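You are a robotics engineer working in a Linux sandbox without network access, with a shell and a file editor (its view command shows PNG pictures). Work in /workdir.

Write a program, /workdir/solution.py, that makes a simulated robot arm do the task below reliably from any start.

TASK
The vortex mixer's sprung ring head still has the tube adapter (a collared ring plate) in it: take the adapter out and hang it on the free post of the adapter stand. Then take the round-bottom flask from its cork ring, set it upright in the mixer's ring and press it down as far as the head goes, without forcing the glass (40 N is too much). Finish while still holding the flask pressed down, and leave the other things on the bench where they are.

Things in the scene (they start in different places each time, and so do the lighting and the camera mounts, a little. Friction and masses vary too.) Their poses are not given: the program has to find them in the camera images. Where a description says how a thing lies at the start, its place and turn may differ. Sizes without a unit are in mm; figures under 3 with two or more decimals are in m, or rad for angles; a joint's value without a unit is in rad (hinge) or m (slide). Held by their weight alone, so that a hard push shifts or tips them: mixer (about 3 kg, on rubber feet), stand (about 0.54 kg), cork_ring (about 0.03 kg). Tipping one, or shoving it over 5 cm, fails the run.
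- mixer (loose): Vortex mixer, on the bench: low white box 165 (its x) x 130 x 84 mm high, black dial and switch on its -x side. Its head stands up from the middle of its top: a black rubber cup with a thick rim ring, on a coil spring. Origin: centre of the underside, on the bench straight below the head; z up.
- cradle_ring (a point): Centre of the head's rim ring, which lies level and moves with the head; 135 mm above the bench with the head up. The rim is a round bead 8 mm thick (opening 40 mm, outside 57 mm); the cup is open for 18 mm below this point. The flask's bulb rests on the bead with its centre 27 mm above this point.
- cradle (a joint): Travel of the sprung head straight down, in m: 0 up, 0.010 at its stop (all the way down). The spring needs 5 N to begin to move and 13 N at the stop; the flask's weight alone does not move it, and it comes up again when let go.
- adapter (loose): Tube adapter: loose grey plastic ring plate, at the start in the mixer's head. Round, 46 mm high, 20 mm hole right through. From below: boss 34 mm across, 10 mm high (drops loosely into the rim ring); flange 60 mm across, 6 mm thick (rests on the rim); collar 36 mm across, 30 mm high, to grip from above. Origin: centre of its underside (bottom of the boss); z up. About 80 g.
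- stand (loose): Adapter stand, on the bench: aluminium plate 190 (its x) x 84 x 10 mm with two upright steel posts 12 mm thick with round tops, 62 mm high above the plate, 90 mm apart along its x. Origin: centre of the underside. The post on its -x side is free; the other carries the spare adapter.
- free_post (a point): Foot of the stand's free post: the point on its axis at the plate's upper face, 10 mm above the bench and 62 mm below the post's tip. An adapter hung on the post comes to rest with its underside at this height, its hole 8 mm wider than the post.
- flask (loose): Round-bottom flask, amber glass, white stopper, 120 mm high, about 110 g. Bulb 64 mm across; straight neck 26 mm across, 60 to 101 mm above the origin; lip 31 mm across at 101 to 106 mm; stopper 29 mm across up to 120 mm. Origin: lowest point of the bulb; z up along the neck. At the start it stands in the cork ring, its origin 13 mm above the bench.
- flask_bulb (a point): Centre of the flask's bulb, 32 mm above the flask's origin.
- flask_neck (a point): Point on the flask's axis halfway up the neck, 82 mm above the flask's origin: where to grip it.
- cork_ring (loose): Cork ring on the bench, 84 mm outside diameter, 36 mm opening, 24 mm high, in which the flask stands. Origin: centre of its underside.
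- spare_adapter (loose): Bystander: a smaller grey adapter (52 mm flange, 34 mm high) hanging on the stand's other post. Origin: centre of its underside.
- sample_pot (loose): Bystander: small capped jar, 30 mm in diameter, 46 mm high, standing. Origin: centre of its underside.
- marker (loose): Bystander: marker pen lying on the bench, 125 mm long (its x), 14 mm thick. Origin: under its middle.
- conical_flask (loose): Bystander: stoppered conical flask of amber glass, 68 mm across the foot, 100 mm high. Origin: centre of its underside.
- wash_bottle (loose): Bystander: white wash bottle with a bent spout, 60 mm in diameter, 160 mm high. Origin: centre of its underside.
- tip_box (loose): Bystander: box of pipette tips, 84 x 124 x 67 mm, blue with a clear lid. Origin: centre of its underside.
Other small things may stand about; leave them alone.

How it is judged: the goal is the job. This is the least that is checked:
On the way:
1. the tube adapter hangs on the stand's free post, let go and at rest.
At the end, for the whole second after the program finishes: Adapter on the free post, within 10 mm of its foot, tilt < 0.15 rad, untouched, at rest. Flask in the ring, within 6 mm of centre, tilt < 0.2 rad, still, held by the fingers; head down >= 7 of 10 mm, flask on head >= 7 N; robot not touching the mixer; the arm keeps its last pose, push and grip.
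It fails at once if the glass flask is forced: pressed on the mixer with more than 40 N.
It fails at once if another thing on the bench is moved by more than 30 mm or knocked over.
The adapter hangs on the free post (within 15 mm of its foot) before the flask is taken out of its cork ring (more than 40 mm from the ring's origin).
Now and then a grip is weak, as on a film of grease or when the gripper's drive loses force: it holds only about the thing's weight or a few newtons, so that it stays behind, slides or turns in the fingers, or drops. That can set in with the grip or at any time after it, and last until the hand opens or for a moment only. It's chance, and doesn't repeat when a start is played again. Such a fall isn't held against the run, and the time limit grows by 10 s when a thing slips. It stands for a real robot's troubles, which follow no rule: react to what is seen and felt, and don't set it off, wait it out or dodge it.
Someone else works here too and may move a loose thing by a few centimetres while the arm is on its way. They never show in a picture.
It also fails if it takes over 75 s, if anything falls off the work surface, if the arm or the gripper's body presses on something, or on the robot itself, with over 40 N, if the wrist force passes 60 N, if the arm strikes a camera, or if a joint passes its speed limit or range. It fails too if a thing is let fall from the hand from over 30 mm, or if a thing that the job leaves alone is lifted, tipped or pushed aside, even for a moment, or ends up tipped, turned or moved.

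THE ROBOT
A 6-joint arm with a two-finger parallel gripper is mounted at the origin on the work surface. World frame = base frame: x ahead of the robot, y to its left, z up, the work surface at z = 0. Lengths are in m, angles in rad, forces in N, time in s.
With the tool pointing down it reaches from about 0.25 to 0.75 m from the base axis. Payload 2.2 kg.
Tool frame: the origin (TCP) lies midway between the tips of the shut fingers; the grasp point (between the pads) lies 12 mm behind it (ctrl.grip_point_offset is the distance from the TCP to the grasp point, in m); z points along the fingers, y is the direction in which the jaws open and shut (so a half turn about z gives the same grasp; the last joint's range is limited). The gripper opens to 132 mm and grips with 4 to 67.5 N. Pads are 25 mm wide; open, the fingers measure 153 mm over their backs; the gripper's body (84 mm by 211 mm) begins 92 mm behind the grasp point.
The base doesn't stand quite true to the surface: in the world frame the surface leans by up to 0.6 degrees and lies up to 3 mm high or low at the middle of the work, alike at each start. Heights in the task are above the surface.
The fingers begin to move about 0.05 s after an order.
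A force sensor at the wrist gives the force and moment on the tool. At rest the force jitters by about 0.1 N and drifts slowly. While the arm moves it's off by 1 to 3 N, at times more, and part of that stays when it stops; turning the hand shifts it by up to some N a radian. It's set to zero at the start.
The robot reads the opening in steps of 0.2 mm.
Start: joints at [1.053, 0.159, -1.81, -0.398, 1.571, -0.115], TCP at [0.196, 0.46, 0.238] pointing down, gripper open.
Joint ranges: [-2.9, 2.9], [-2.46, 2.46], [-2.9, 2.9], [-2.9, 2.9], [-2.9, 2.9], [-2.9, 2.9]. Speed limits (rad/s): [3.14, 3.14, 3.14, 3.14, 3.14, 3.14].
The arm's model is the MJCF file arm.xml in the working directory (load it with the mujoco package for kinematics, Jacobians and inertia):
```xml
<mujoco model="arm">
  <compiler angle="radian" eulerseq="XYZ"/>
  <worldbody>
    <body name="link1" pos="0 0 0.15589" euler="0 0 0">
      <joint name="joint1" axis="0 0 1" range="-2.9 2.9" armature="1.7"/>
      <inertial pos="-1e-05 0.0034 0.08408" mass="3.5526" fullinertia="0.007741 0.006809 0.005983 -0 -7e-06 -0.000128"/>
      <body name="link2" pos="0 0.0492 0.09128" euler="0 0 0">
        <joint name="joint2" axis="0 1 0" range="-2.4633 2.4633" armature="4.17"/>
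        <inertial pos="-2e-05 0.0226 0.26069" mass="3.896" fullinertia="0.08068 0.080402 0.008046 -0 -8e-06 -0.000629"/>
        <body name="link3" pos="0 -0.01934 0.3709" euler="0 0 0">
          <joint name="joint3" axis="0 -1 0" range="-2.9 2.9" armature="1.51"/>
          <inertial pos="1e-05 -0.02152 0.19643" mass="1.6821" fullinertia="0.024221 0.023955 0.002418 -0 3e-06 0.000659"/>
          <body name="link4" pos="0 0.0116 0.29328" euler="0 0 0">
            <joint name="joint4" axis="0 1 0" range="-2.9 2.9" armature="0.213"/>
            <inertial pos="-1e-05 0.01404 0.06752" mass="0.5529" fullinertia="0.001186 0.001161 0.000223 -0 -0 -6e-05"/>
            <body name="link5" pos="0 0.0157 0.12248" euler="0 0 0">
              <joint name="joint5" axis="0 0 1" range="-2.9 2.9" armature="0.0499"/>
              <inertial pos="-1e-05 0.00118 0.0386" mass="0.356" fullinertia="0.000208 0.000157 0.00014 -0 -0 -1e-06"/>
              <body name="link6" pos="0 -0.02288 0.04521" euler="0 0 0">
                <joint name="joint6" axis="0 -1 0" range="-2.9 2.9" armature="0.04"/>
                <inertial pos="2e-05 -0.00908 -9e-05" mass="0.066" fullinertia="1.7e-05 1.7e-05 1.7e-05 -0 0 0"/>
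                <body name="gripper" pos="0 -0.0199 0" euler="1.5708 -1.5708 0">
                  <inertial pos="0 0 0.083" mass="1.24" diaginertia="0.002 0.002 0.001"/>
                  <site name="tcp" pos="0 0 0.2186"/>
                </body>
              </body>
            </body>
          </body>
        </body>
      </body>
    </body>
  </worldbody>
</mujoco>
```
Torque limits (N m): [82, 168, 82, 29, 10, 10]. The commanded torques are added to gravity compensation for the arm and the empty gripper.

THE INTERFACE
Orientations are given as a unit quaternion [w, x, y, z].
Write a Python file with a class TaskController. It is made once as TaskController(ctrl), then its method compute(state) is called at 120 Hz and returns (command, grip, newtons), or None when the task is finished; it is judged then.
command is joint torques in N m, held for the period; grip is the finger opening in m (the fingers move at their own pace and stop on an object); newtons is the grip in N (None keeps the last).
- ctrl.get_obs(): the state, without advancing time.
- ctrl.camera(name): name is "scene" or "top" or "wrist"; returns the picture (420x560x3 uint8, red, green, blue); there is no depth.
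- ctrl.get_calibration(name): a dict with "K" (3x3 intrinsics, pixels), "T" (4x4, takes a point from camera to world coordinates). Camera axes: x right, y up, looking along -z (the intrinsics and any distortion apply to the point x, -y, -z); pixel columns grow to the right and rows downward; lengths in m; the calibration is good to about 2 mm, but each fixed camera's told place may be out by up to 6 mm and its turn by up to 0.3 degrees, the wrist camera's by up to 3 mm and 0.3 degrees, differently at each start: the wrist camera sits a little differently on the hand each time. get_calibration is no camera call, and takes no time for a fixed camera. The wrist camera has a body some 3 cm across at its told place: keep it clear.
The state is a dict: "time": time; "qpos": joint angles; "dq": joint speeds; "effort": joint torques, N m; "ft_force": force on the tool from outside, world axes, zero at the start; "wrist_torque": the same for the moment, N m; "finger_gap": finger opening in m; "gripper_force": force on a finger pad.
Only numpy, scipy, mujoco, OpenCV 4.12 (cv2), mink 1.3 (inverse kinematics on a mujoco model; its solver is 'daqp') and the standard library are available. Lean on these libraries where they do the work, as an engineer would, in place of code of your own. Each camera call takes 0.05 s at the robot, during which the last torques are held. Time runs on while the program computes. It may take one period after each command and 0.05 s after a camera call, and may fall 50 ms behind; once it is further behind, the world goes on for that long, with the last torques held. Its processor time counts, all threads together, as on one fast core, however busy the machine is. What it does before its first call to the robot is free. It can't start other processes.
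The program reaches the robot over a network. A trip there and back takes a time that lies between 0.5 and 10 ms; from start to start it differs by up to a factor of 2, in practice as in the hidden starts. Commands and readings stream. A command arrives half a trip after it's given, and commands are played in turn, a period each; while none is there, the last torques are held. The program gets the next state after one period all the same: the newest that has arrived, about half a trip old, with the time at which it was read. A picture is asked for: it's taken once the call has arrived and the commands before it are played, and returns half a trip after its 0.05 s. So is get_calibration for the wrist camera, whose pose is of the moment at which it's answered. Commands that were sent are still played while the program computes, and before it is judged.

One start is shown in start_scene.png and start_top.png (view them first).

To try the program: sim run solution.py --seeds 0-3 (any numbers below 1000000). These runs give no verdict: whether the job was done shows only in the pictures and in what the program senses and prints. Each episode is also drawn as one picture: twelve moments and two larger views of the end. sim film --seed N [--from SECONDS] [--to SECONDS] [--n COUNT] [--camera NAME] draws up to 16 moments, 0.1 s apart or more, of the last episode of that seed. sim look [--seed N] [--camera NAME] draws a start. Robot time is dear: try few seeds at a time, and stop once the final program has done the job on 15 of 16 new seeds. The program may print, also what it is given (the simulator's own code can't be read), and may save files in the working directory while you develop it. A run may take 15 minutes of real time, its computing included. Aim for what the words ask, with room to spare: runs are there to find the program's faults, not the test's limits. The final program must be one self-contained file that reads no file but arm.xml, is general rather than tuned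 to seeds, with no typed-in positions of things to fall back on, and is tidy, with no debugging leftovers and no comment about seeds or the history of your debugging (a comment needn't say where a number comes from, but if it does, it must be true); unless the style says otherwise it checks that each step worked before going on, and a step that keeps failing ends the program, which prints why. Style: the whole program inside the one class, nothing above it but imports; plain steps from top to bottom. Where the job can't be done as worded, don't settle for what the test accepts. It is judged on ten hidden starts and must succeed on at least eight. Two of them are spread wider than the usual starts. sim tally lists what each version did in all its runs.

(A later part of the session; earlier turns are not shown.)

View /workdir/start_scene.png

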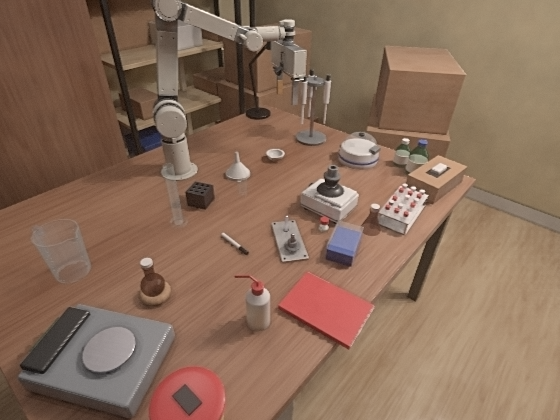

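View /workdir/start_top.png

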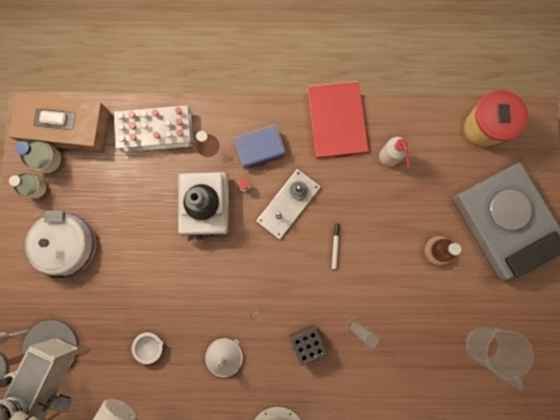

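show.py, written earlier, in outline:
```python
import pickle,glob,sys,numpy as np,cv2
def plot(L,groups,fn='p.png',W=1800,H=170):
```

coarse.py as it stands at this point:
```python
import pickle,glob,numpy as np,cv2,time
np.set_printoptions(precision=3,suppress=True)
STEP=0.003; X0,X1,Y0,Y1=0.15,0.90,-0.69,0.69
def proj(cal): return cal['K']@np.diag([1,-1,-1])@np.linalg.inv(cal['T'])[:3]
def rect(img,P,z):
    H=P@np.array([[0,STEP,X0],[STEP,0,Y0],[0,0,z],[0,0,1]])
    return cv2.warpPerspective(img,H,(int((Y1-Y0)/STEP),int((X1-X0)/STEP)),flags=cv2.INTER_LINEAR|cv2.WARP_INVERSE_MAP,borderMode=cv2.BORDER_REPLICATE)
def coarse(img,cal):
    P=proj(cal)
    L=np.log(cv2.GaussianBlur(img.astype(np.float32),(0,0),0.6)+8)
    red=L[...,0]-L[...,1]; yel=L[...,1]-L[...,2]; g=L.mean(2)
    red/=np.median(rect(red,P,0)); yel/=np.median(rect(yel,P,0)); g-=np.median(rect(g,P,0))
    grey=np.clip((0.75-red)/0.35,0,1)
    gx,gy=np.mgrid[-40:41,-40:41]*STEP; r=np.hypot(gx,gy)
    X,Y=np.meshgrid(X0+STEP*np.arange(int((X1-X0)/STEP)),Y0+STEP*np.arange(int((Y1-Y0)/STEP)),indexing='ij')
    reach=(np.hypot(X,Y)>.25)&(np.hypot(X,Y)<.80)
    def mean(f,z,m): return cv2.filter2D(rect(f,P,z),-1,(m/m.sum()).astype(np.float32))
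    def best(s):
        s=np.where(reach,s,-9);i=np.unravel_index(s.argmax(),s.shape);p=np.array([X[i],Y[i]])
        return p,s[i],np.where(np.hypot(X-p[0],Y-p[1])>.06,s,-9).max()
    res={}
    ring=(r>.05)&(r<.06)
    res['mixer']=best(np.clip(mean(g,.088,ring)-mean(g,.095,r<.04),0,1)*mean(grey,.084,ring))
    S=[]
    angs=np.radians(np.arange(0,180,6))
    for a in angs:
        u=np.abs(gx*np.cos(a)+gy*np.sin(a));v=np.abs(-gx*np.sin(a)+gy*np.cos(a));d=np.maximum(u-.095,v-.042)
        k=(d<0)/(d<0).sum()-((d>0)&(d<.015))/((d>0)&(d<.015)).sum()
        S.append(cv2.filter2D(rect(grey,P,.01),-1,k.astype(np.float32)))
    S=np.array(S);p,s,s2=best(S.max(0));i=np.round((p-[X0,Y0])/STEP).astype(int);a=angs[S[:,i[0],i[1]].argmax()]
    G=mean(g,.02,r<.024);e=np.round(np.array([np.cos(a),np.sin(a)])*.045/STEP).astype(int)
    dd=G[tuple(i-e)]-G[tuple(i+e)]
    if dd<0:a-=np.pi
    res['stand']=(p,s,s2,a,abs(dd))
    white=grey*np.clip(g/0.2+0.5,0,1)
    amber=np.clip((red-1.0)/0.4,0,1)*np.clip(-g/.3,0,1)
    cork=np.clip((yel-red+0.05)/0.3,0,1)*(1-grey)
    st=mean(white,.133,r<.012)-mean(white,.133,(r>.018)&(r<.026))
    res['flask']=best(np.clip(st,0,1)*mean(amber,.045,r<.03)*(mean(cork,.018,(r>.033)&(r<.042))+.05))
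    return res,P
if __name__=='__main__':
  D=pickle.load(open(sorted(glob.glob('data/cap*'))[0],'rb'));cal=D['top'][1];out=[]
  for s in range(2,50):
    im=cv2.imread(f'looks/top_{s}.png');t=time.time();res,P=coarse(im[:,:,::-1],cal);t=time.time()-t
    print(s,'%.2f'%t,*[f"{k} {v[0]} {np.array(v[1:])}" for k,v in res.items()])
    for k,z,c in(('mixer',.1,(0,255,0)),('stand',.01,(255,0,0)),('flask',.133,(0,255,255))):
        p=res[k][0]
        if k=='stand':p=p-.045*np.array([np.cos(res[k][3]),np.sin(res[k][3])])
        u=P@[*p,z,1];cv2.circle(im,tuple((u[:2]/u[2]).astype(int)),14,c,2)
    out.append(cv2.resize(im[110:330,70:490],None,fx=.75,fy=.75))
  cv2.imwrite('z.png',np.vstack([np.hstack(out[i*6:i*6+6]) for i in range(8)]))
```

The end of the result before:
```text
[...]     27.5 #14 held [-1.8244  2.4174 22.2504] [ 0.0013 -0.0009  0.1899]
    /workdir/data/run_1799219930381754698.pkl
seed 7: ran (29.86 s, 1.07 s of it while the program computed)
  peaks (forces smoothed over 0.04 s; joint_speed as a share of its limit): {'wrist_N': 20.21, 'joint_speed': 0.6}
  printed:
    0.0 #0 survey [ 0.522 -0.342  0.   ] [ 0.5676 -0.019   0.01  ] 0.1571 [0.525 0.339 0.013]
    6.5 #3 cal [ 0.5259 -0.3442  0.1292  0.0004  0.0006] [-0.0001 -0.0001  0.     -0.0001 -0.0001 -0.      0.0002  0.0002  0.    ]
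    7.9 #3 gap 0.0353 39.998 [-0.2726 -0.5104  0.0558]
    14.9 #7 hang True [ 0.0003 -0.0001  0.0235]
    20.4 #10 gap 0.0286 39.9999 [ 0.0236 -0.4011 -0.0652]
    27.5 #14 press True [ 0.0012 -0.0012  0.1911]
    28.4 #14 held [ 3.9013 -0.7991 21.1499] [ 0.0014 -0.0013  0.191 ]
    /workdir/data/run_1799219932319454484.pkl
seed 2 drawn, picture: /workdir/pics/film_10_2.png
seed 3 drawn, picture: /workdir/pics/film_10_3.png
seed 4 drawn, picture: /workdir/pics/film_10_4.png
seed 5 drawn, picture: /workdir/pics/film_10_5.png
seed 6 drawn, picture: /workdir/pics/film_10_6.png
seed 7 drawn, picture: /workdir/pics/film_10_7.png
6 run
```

```bash
cd /workdir; cat > sumr.py <<'E'
import sys,numpy as np,cv2
from show import load
ks=range(-int(sys.argv[1]),0);rows=[]
np.set_printoptions(precision=4,suppress=True,linewidth=200)
for k in ks:
    L,sh=load(k);held=(L[:,41]>1)
    print(k,'T',L[-1,0],'gf pct',np.percentile(L[held,41],[0.5,5,50]),'gaps',np.unique(np.round(L[held,40]*1e3)),'min z',L[:,33].min(),'zend',L[-1,33],'grip z',sh[4][3][2],sh[11][3][2])
    rows.append(np.hstack([sh[i][1][130:360,170:350,::-1] for i in(3,4,5,6,7,8,10,11,13,15)]))
cv2.imwrite('z.png',np.vstack(rows))
E
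python sumr.py 6
```

View /workdir/z.png

```text
-6 T 27.425 gf pct [39.9928 39.9951 39.9982] gaps [29. 36.] min z 0.03339540352922718 zend 0.19122817807978007 grip z 0.15352968209328574 0.08257539407391756
-5 T 27.6583 gf pct [39.995  39.9977 39.9999] gaps [29. 36.] min z 0.030183642728736054 zend 0.18918984734451055 grip z 0.1491213466984993 0.08257356235621482
-4 T 27.375 gf pct [39.998  39.9983 40.    ] gaps [29. 36.] min z 0.030531488269888996 zend 0.1867648570279385 grip z 0.14955954118529932 0.07860857513620137
-3 T 27.2333 gf pct [39.9973 39.9977 39.9985] gaps [29. 35.] min z 0.028150466726283907 zend 0.18396764884076633 grip z 0.14779434580078282 0.07707595408792112
-2 T 27.6583 gf pct [ 6.0118 39.9975 39.9998] gaps [29. 30. 36.] min z 0.033409039807937635 zend 0.19170022136264758 grip z 0.1523165912735224 0.08597903615407679
-1 T 28.4917 gf pct [39.9932 39.9959 39.9984] gaps [29. 35. 36.] min z 0.03135683866165681 zend 0.1911325916876045 grip z 0.15066587005380097 0.0844726031349198
```

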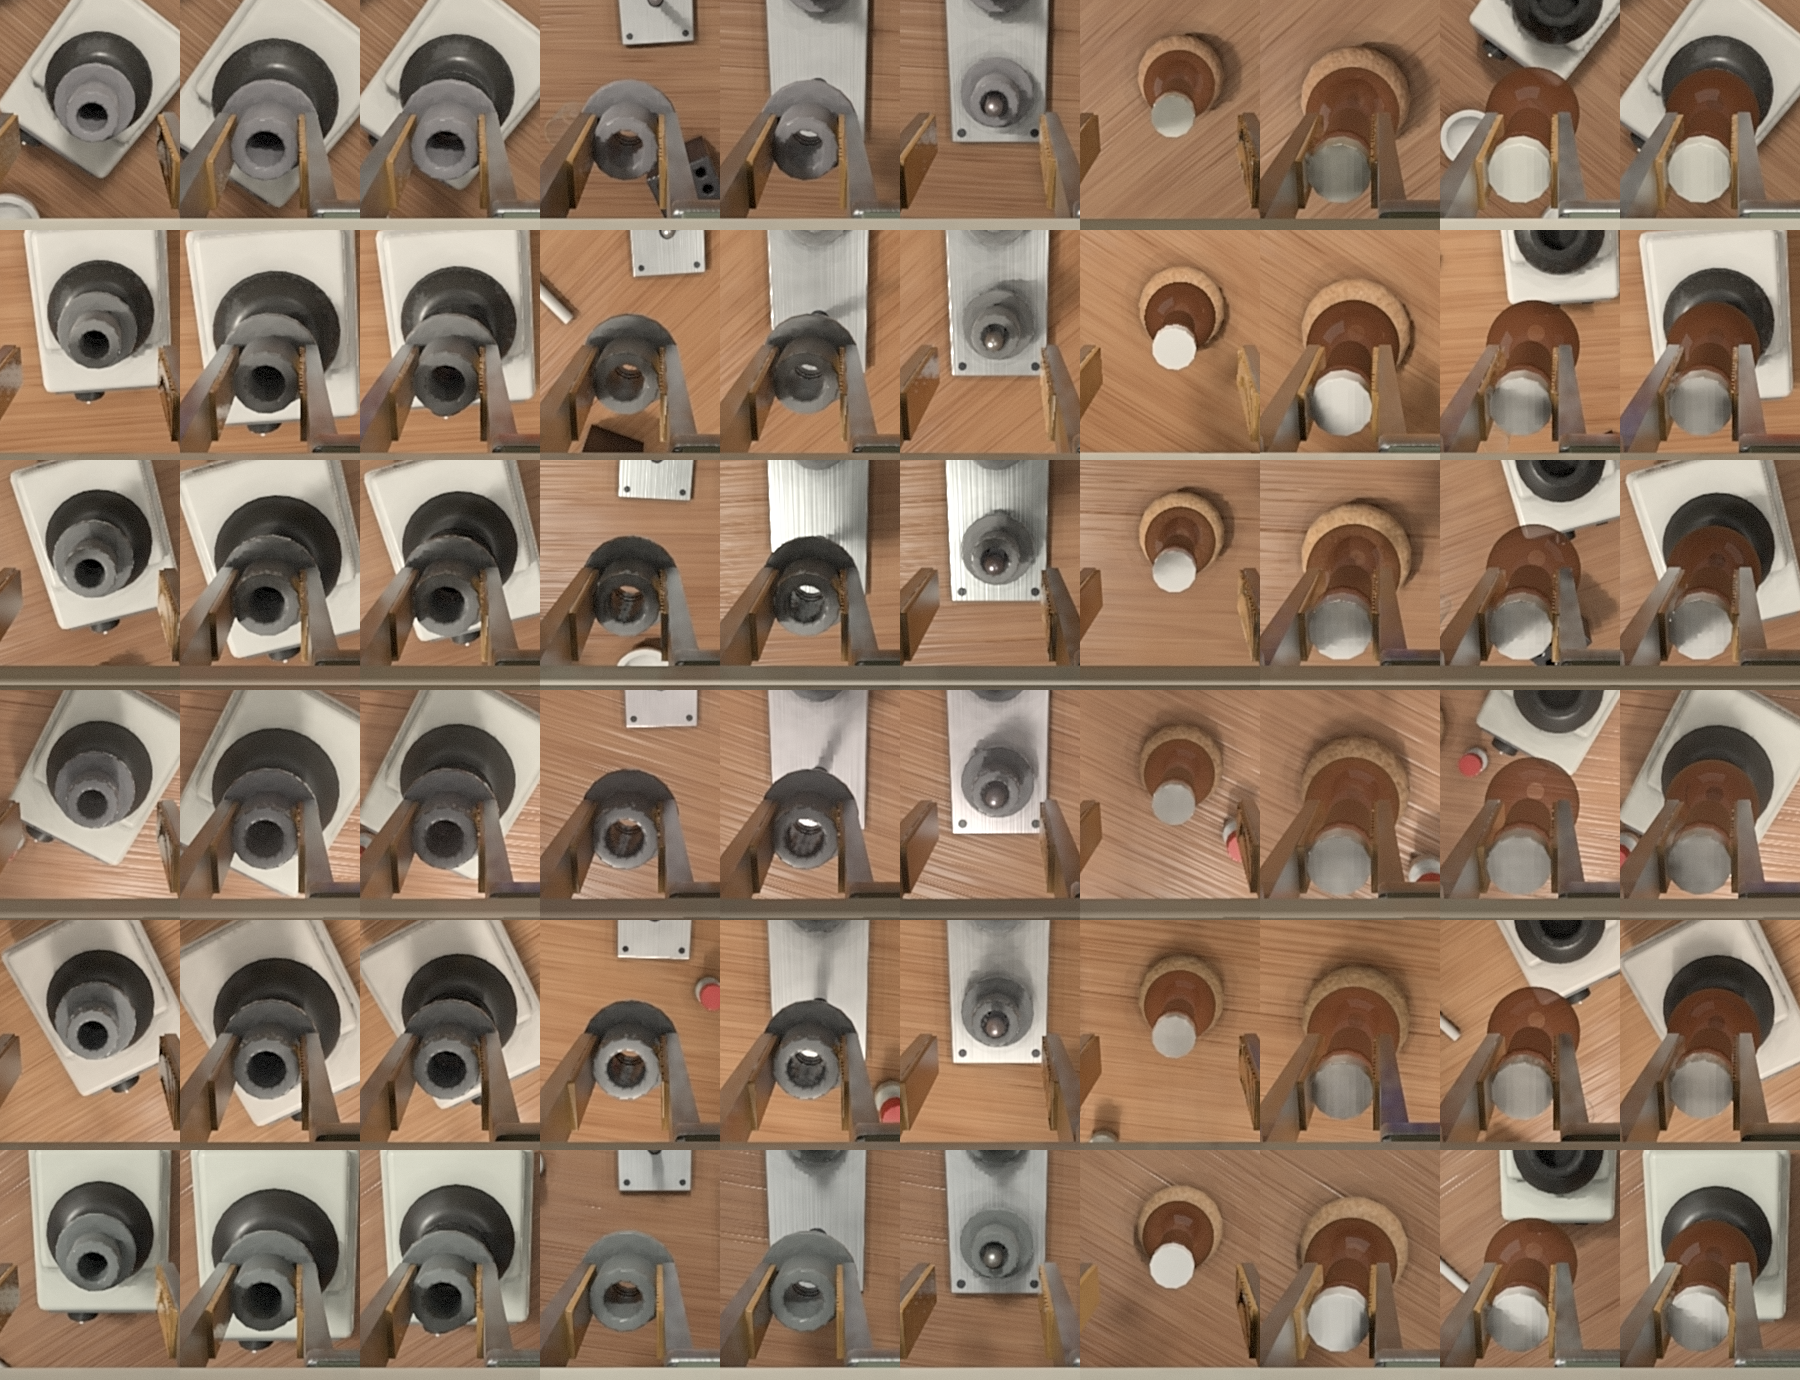

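```bash
cd /workdir; python show.py -2; python - <<'E'
from show import *
np.set_printoptions(precision=4,suppress=True,linewidth=200)
L,sh=load(-2);m=np.where((L[:,41]>1)&(L[:,41]<38))[0];print(L[m][:,[0,33,39,40,41]][::2])
E
```

View /workdir/p.png

```text
[[15.1417  0.0337  4.0581  0.0362  5.3043]
 [25.625   0.2053 -1.0271  0.0289 22.4083]
 [25.6417  0.2051 -1.1827  0.0293 12.5155]
 [25.6583  0.2048 -0.9403  0.0297  8.6011]
 [25.675   0.2046 -0.846   0.0297  7.1943]
 [25.6917  0.2044  0.2408  0.0297  6.5733]
 [25.7083  0.2043  0.2933  0.0297  6.2825]
 [25.725   0.2041  0.4371  0.0297  6.141 ]
 [25.7417  0.204   0.6552  0.0297  6.071 ]
 [25.7583  0.2038  0.8085  0.0297  6.0359]
 [25.775   0.2036  0.7646  0.0297  6.0182]
 [25.7917  0.2033  1.0094  0.0297  6.0093]
 [25.8083  0.203   0.5653  0.0297  6.005 ]
 [25.825   0.2028  0.5484  0.0297  6.0027]
 [25.8417  0.2025  0.7053  0.0297  6.0016]]
```

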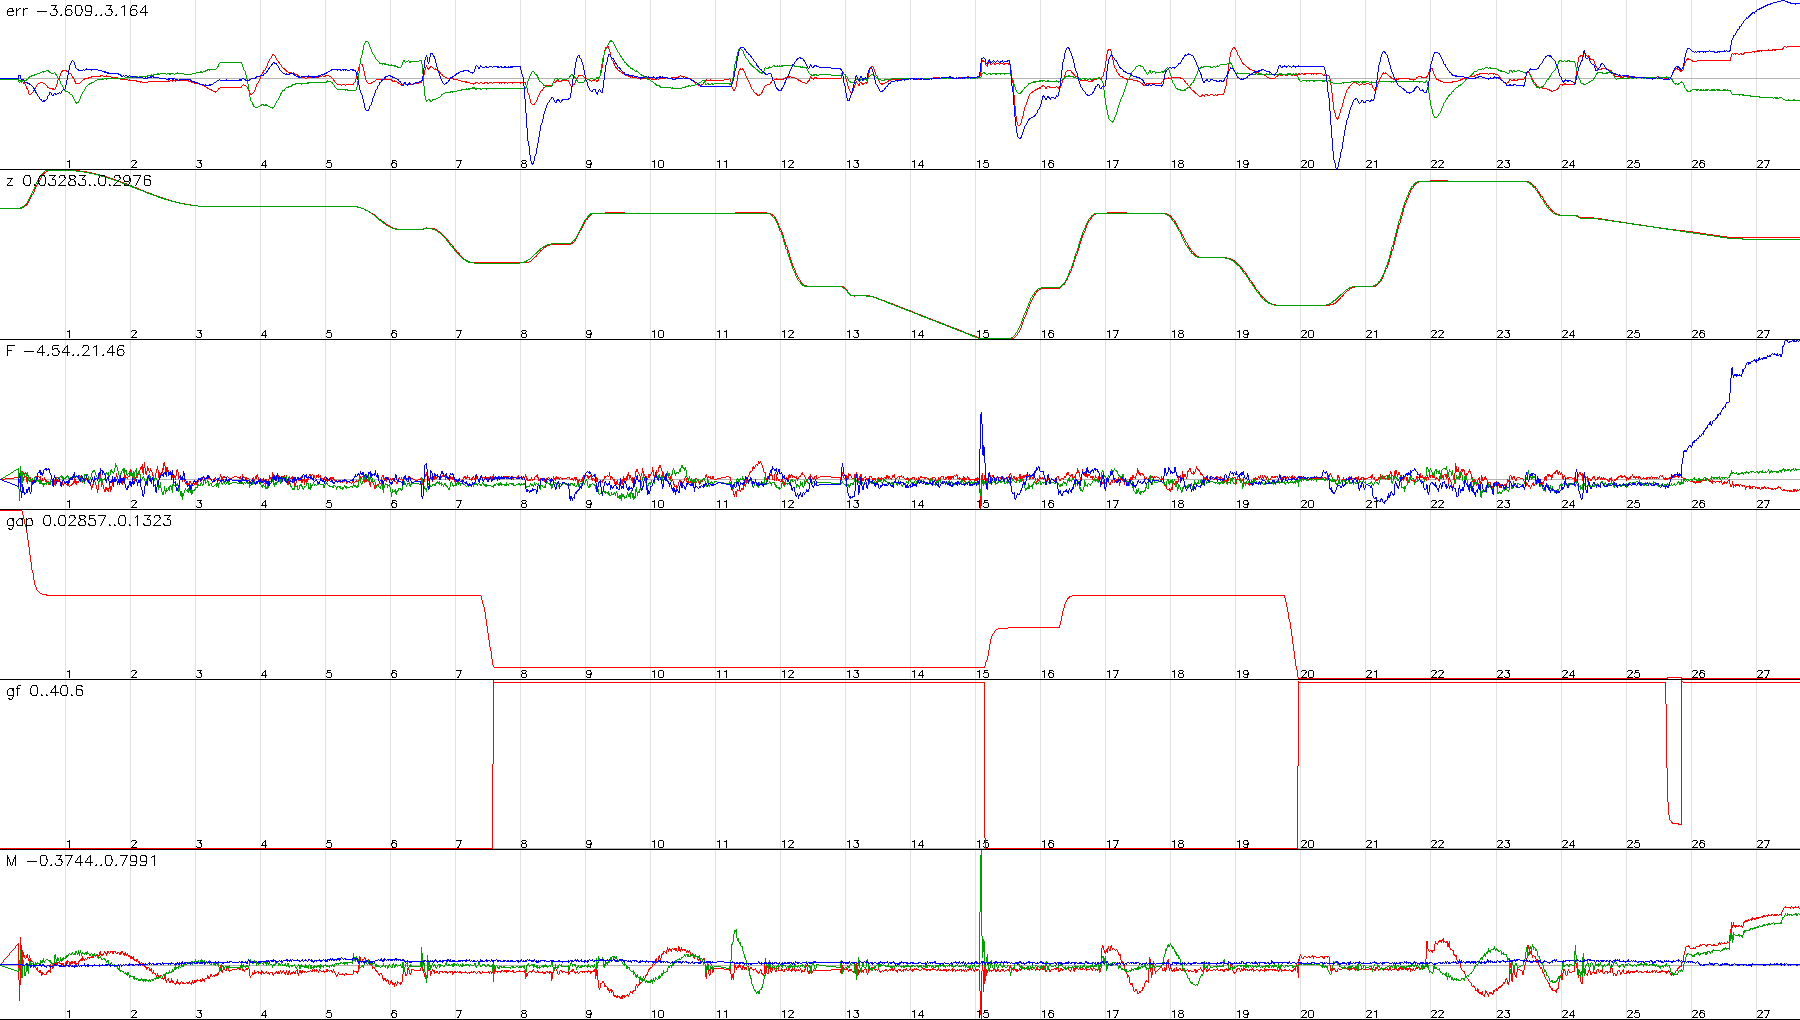

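```bash
cd /workdir; sim look --seed 3 --camera scene; python - <<'E'
import cv2,glob,numpy as np,pickle
from show import load
from coarse import proj
L,sh=load(-6);im=np.ascontiguousarray(sh[0][1][...,::-1]);P=proj(sh[0][2])
k=8;z=cv2.resize(im[290:370,200:400],None,fx=k,fy=k,interpolation=cv2.INTER_CUBIC)
print(sh[0][2]['T'][:3,3],P@[*sh[0][2]['T'][:2,3],0,1]/1.29)
a=cv2.resize(cv2.imread('start_scene.png')[130:260,130:330],None,fx=k,fy=k,interpolation=cv2.INTER_CUBIC)
cv2.imwrite('z.png',np.vstack([z,a]))
E
```

View /workdir/z.png

```text
picture: /workdir/pics/look_51.png
[ 0.438 -0.015  1.316] [288.179 267.097   1.014]
```

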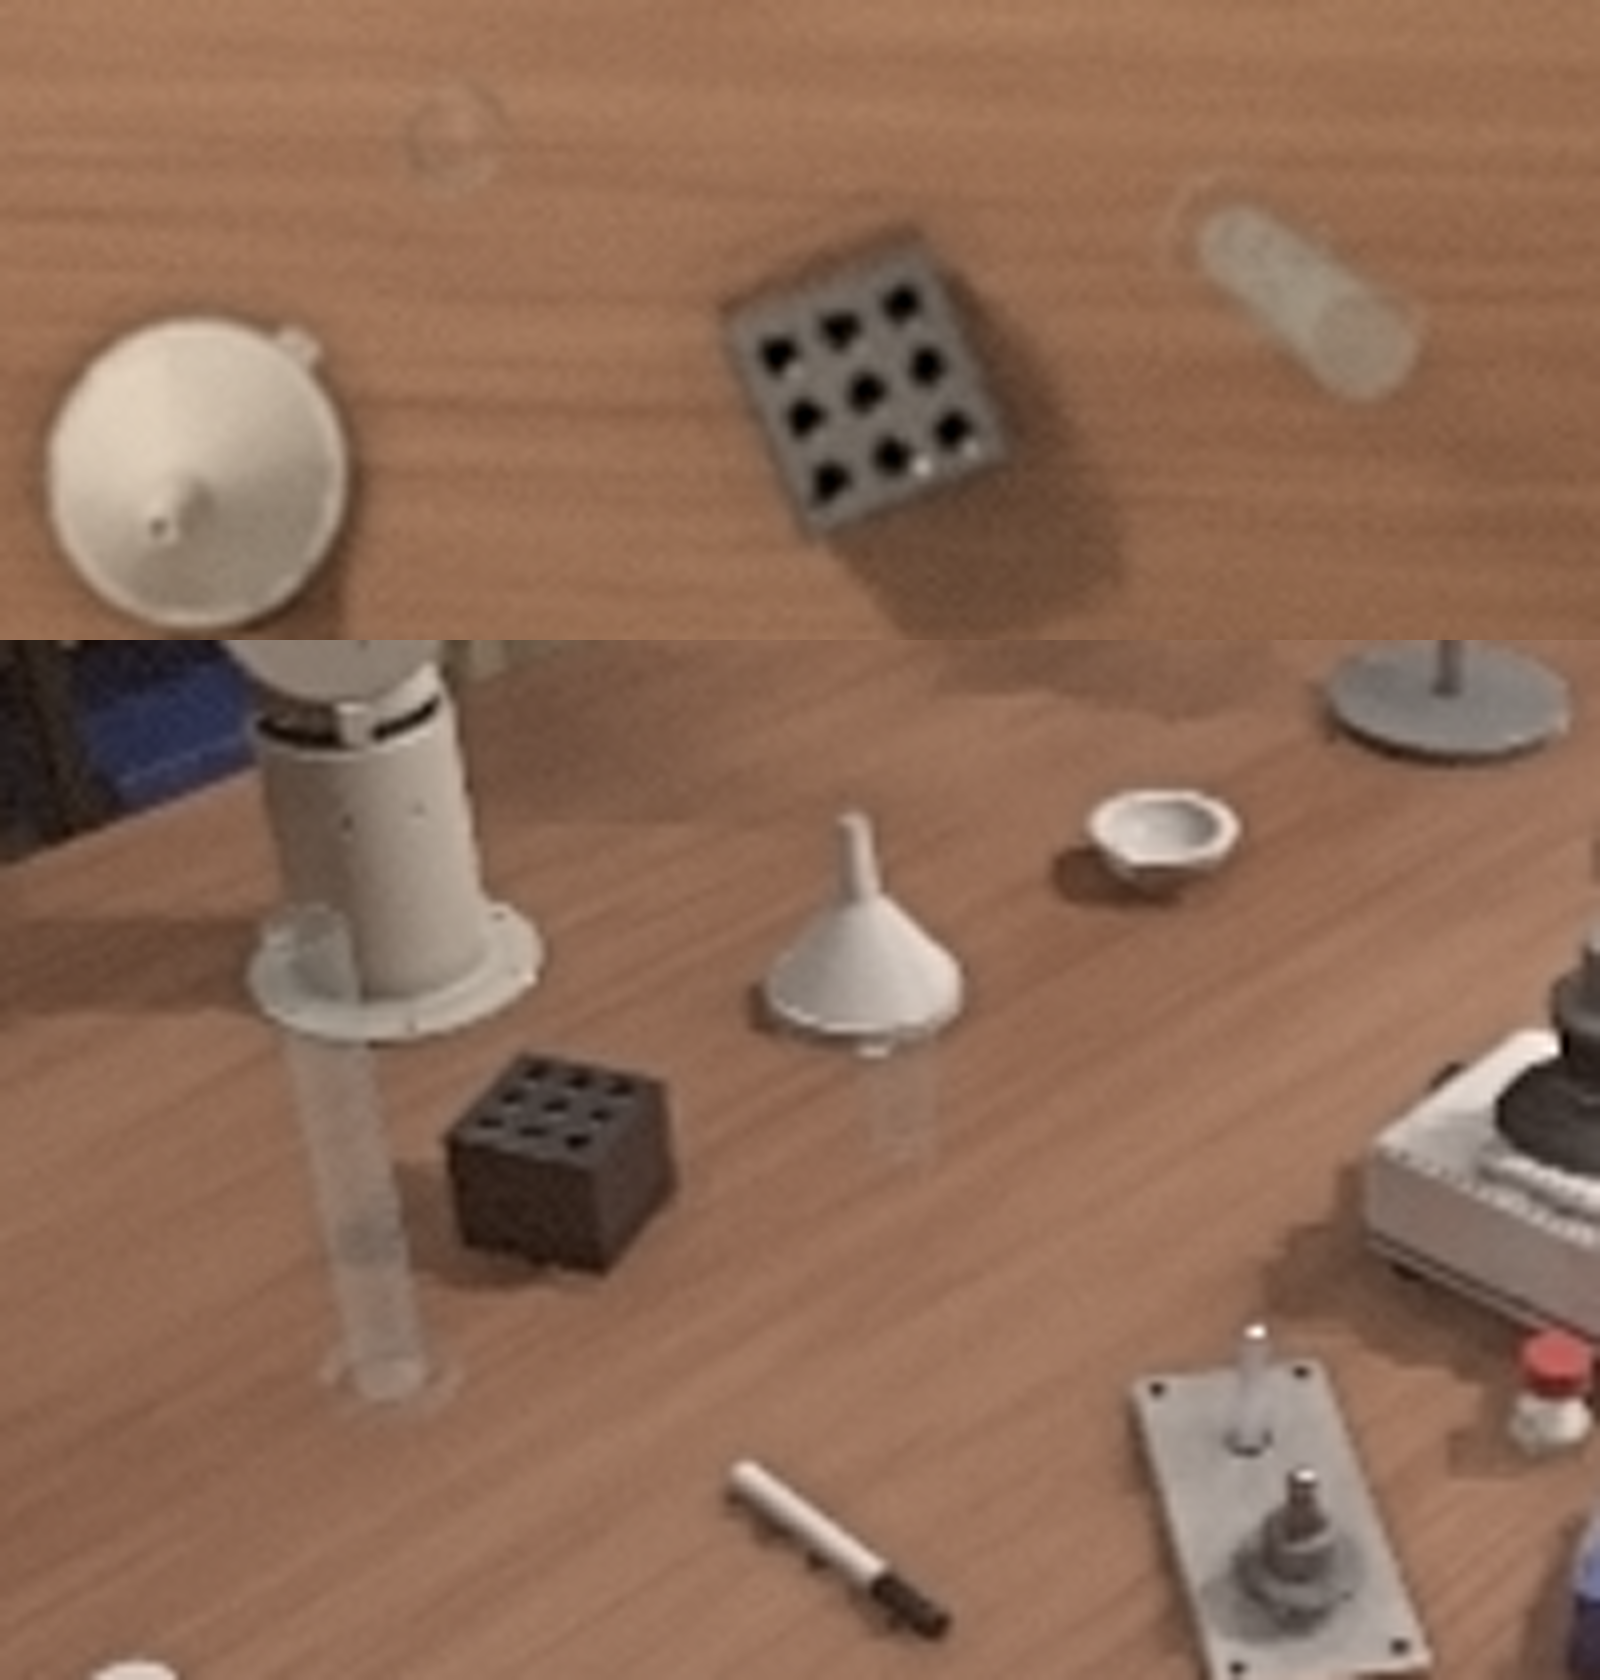

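```bash
cd /workdir; for s in $(seq 50 109); do f=$(sim look --seed $s --camera top | awk '{print $2}'); mv $f looks/top_$s.png; done; python - <<'E'
import cv2,glob,numpy as np,pickle
from coarse import *
D=pickle.load(open(sorted(glob.glob('data/cap*'))[0],'rb'));cal=D['top'][1];c=np.array([.28,-.21]);rows=[];R=[]
for s in range(2,110):
    im=cv2.imread(f'looks/top_{s}.png');res,P=coarse(im[:,:,::-1],cal)
    a=res['stand'][3];post=res['stand'][0]-.045*np.array([np.cos(a),np.sin(a)]);r=np.linalg.norm(post)
    dl=min(np.linalg.norm(post*(r-t)/r-c) for t in np.linspace(0,.168,10))
    rows.append((dl,s,im,[np.linalg.norm(res[k][0]-c) for k in res]));R.append([*res['mixer'][0],*post,a,*res['flask'][0],res['flask'][1]/res['flask'][2],np.linalg.norm(post-res['mixer'][0]),np.linalg.norm(post-res['flask'][0]),np.linalg.norm(res['mixer'][0]),np.linalg.norm(res['flask'][0]),r])
R=np.array(R);print(R.min(0),R.max(0),np.sort(R[:,7])[:8],np.argsort(R[:,7])[:8]+2,sep='\n')
rows.sort(key=lambda r:r[0]);o=[]
for dl,s,im,d in rows[:24]:
    x=im[150:380,250:480].copy();cv2.putText(x,f'{s} {dl:.3f} {d[1]:.2f}',(3,15),0,.55,(0,255,0),2);o.append(x)
cv2.imwrite('z.png',np.vstack([np.hstack(o[i:i+8]) for i in(0,8,16)]))
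E
```

View /workdir/z.png

```text
[ 0.36  -0.432  0.354 -0.419 -0.838  0.387 -0.411  1.043  0.156  0.143
  0.43   0.417  0.408]
[ 0.657  0.429  0.647  0.452  0.838  0.666  0.432 72.442  0.784  0.783
  0.738  0.72   0.723]
[1.043 1.045 1.174 1.233 1.373 1.628 1.652 1.691]
[103  70  37  52  33  16  94  30]
```

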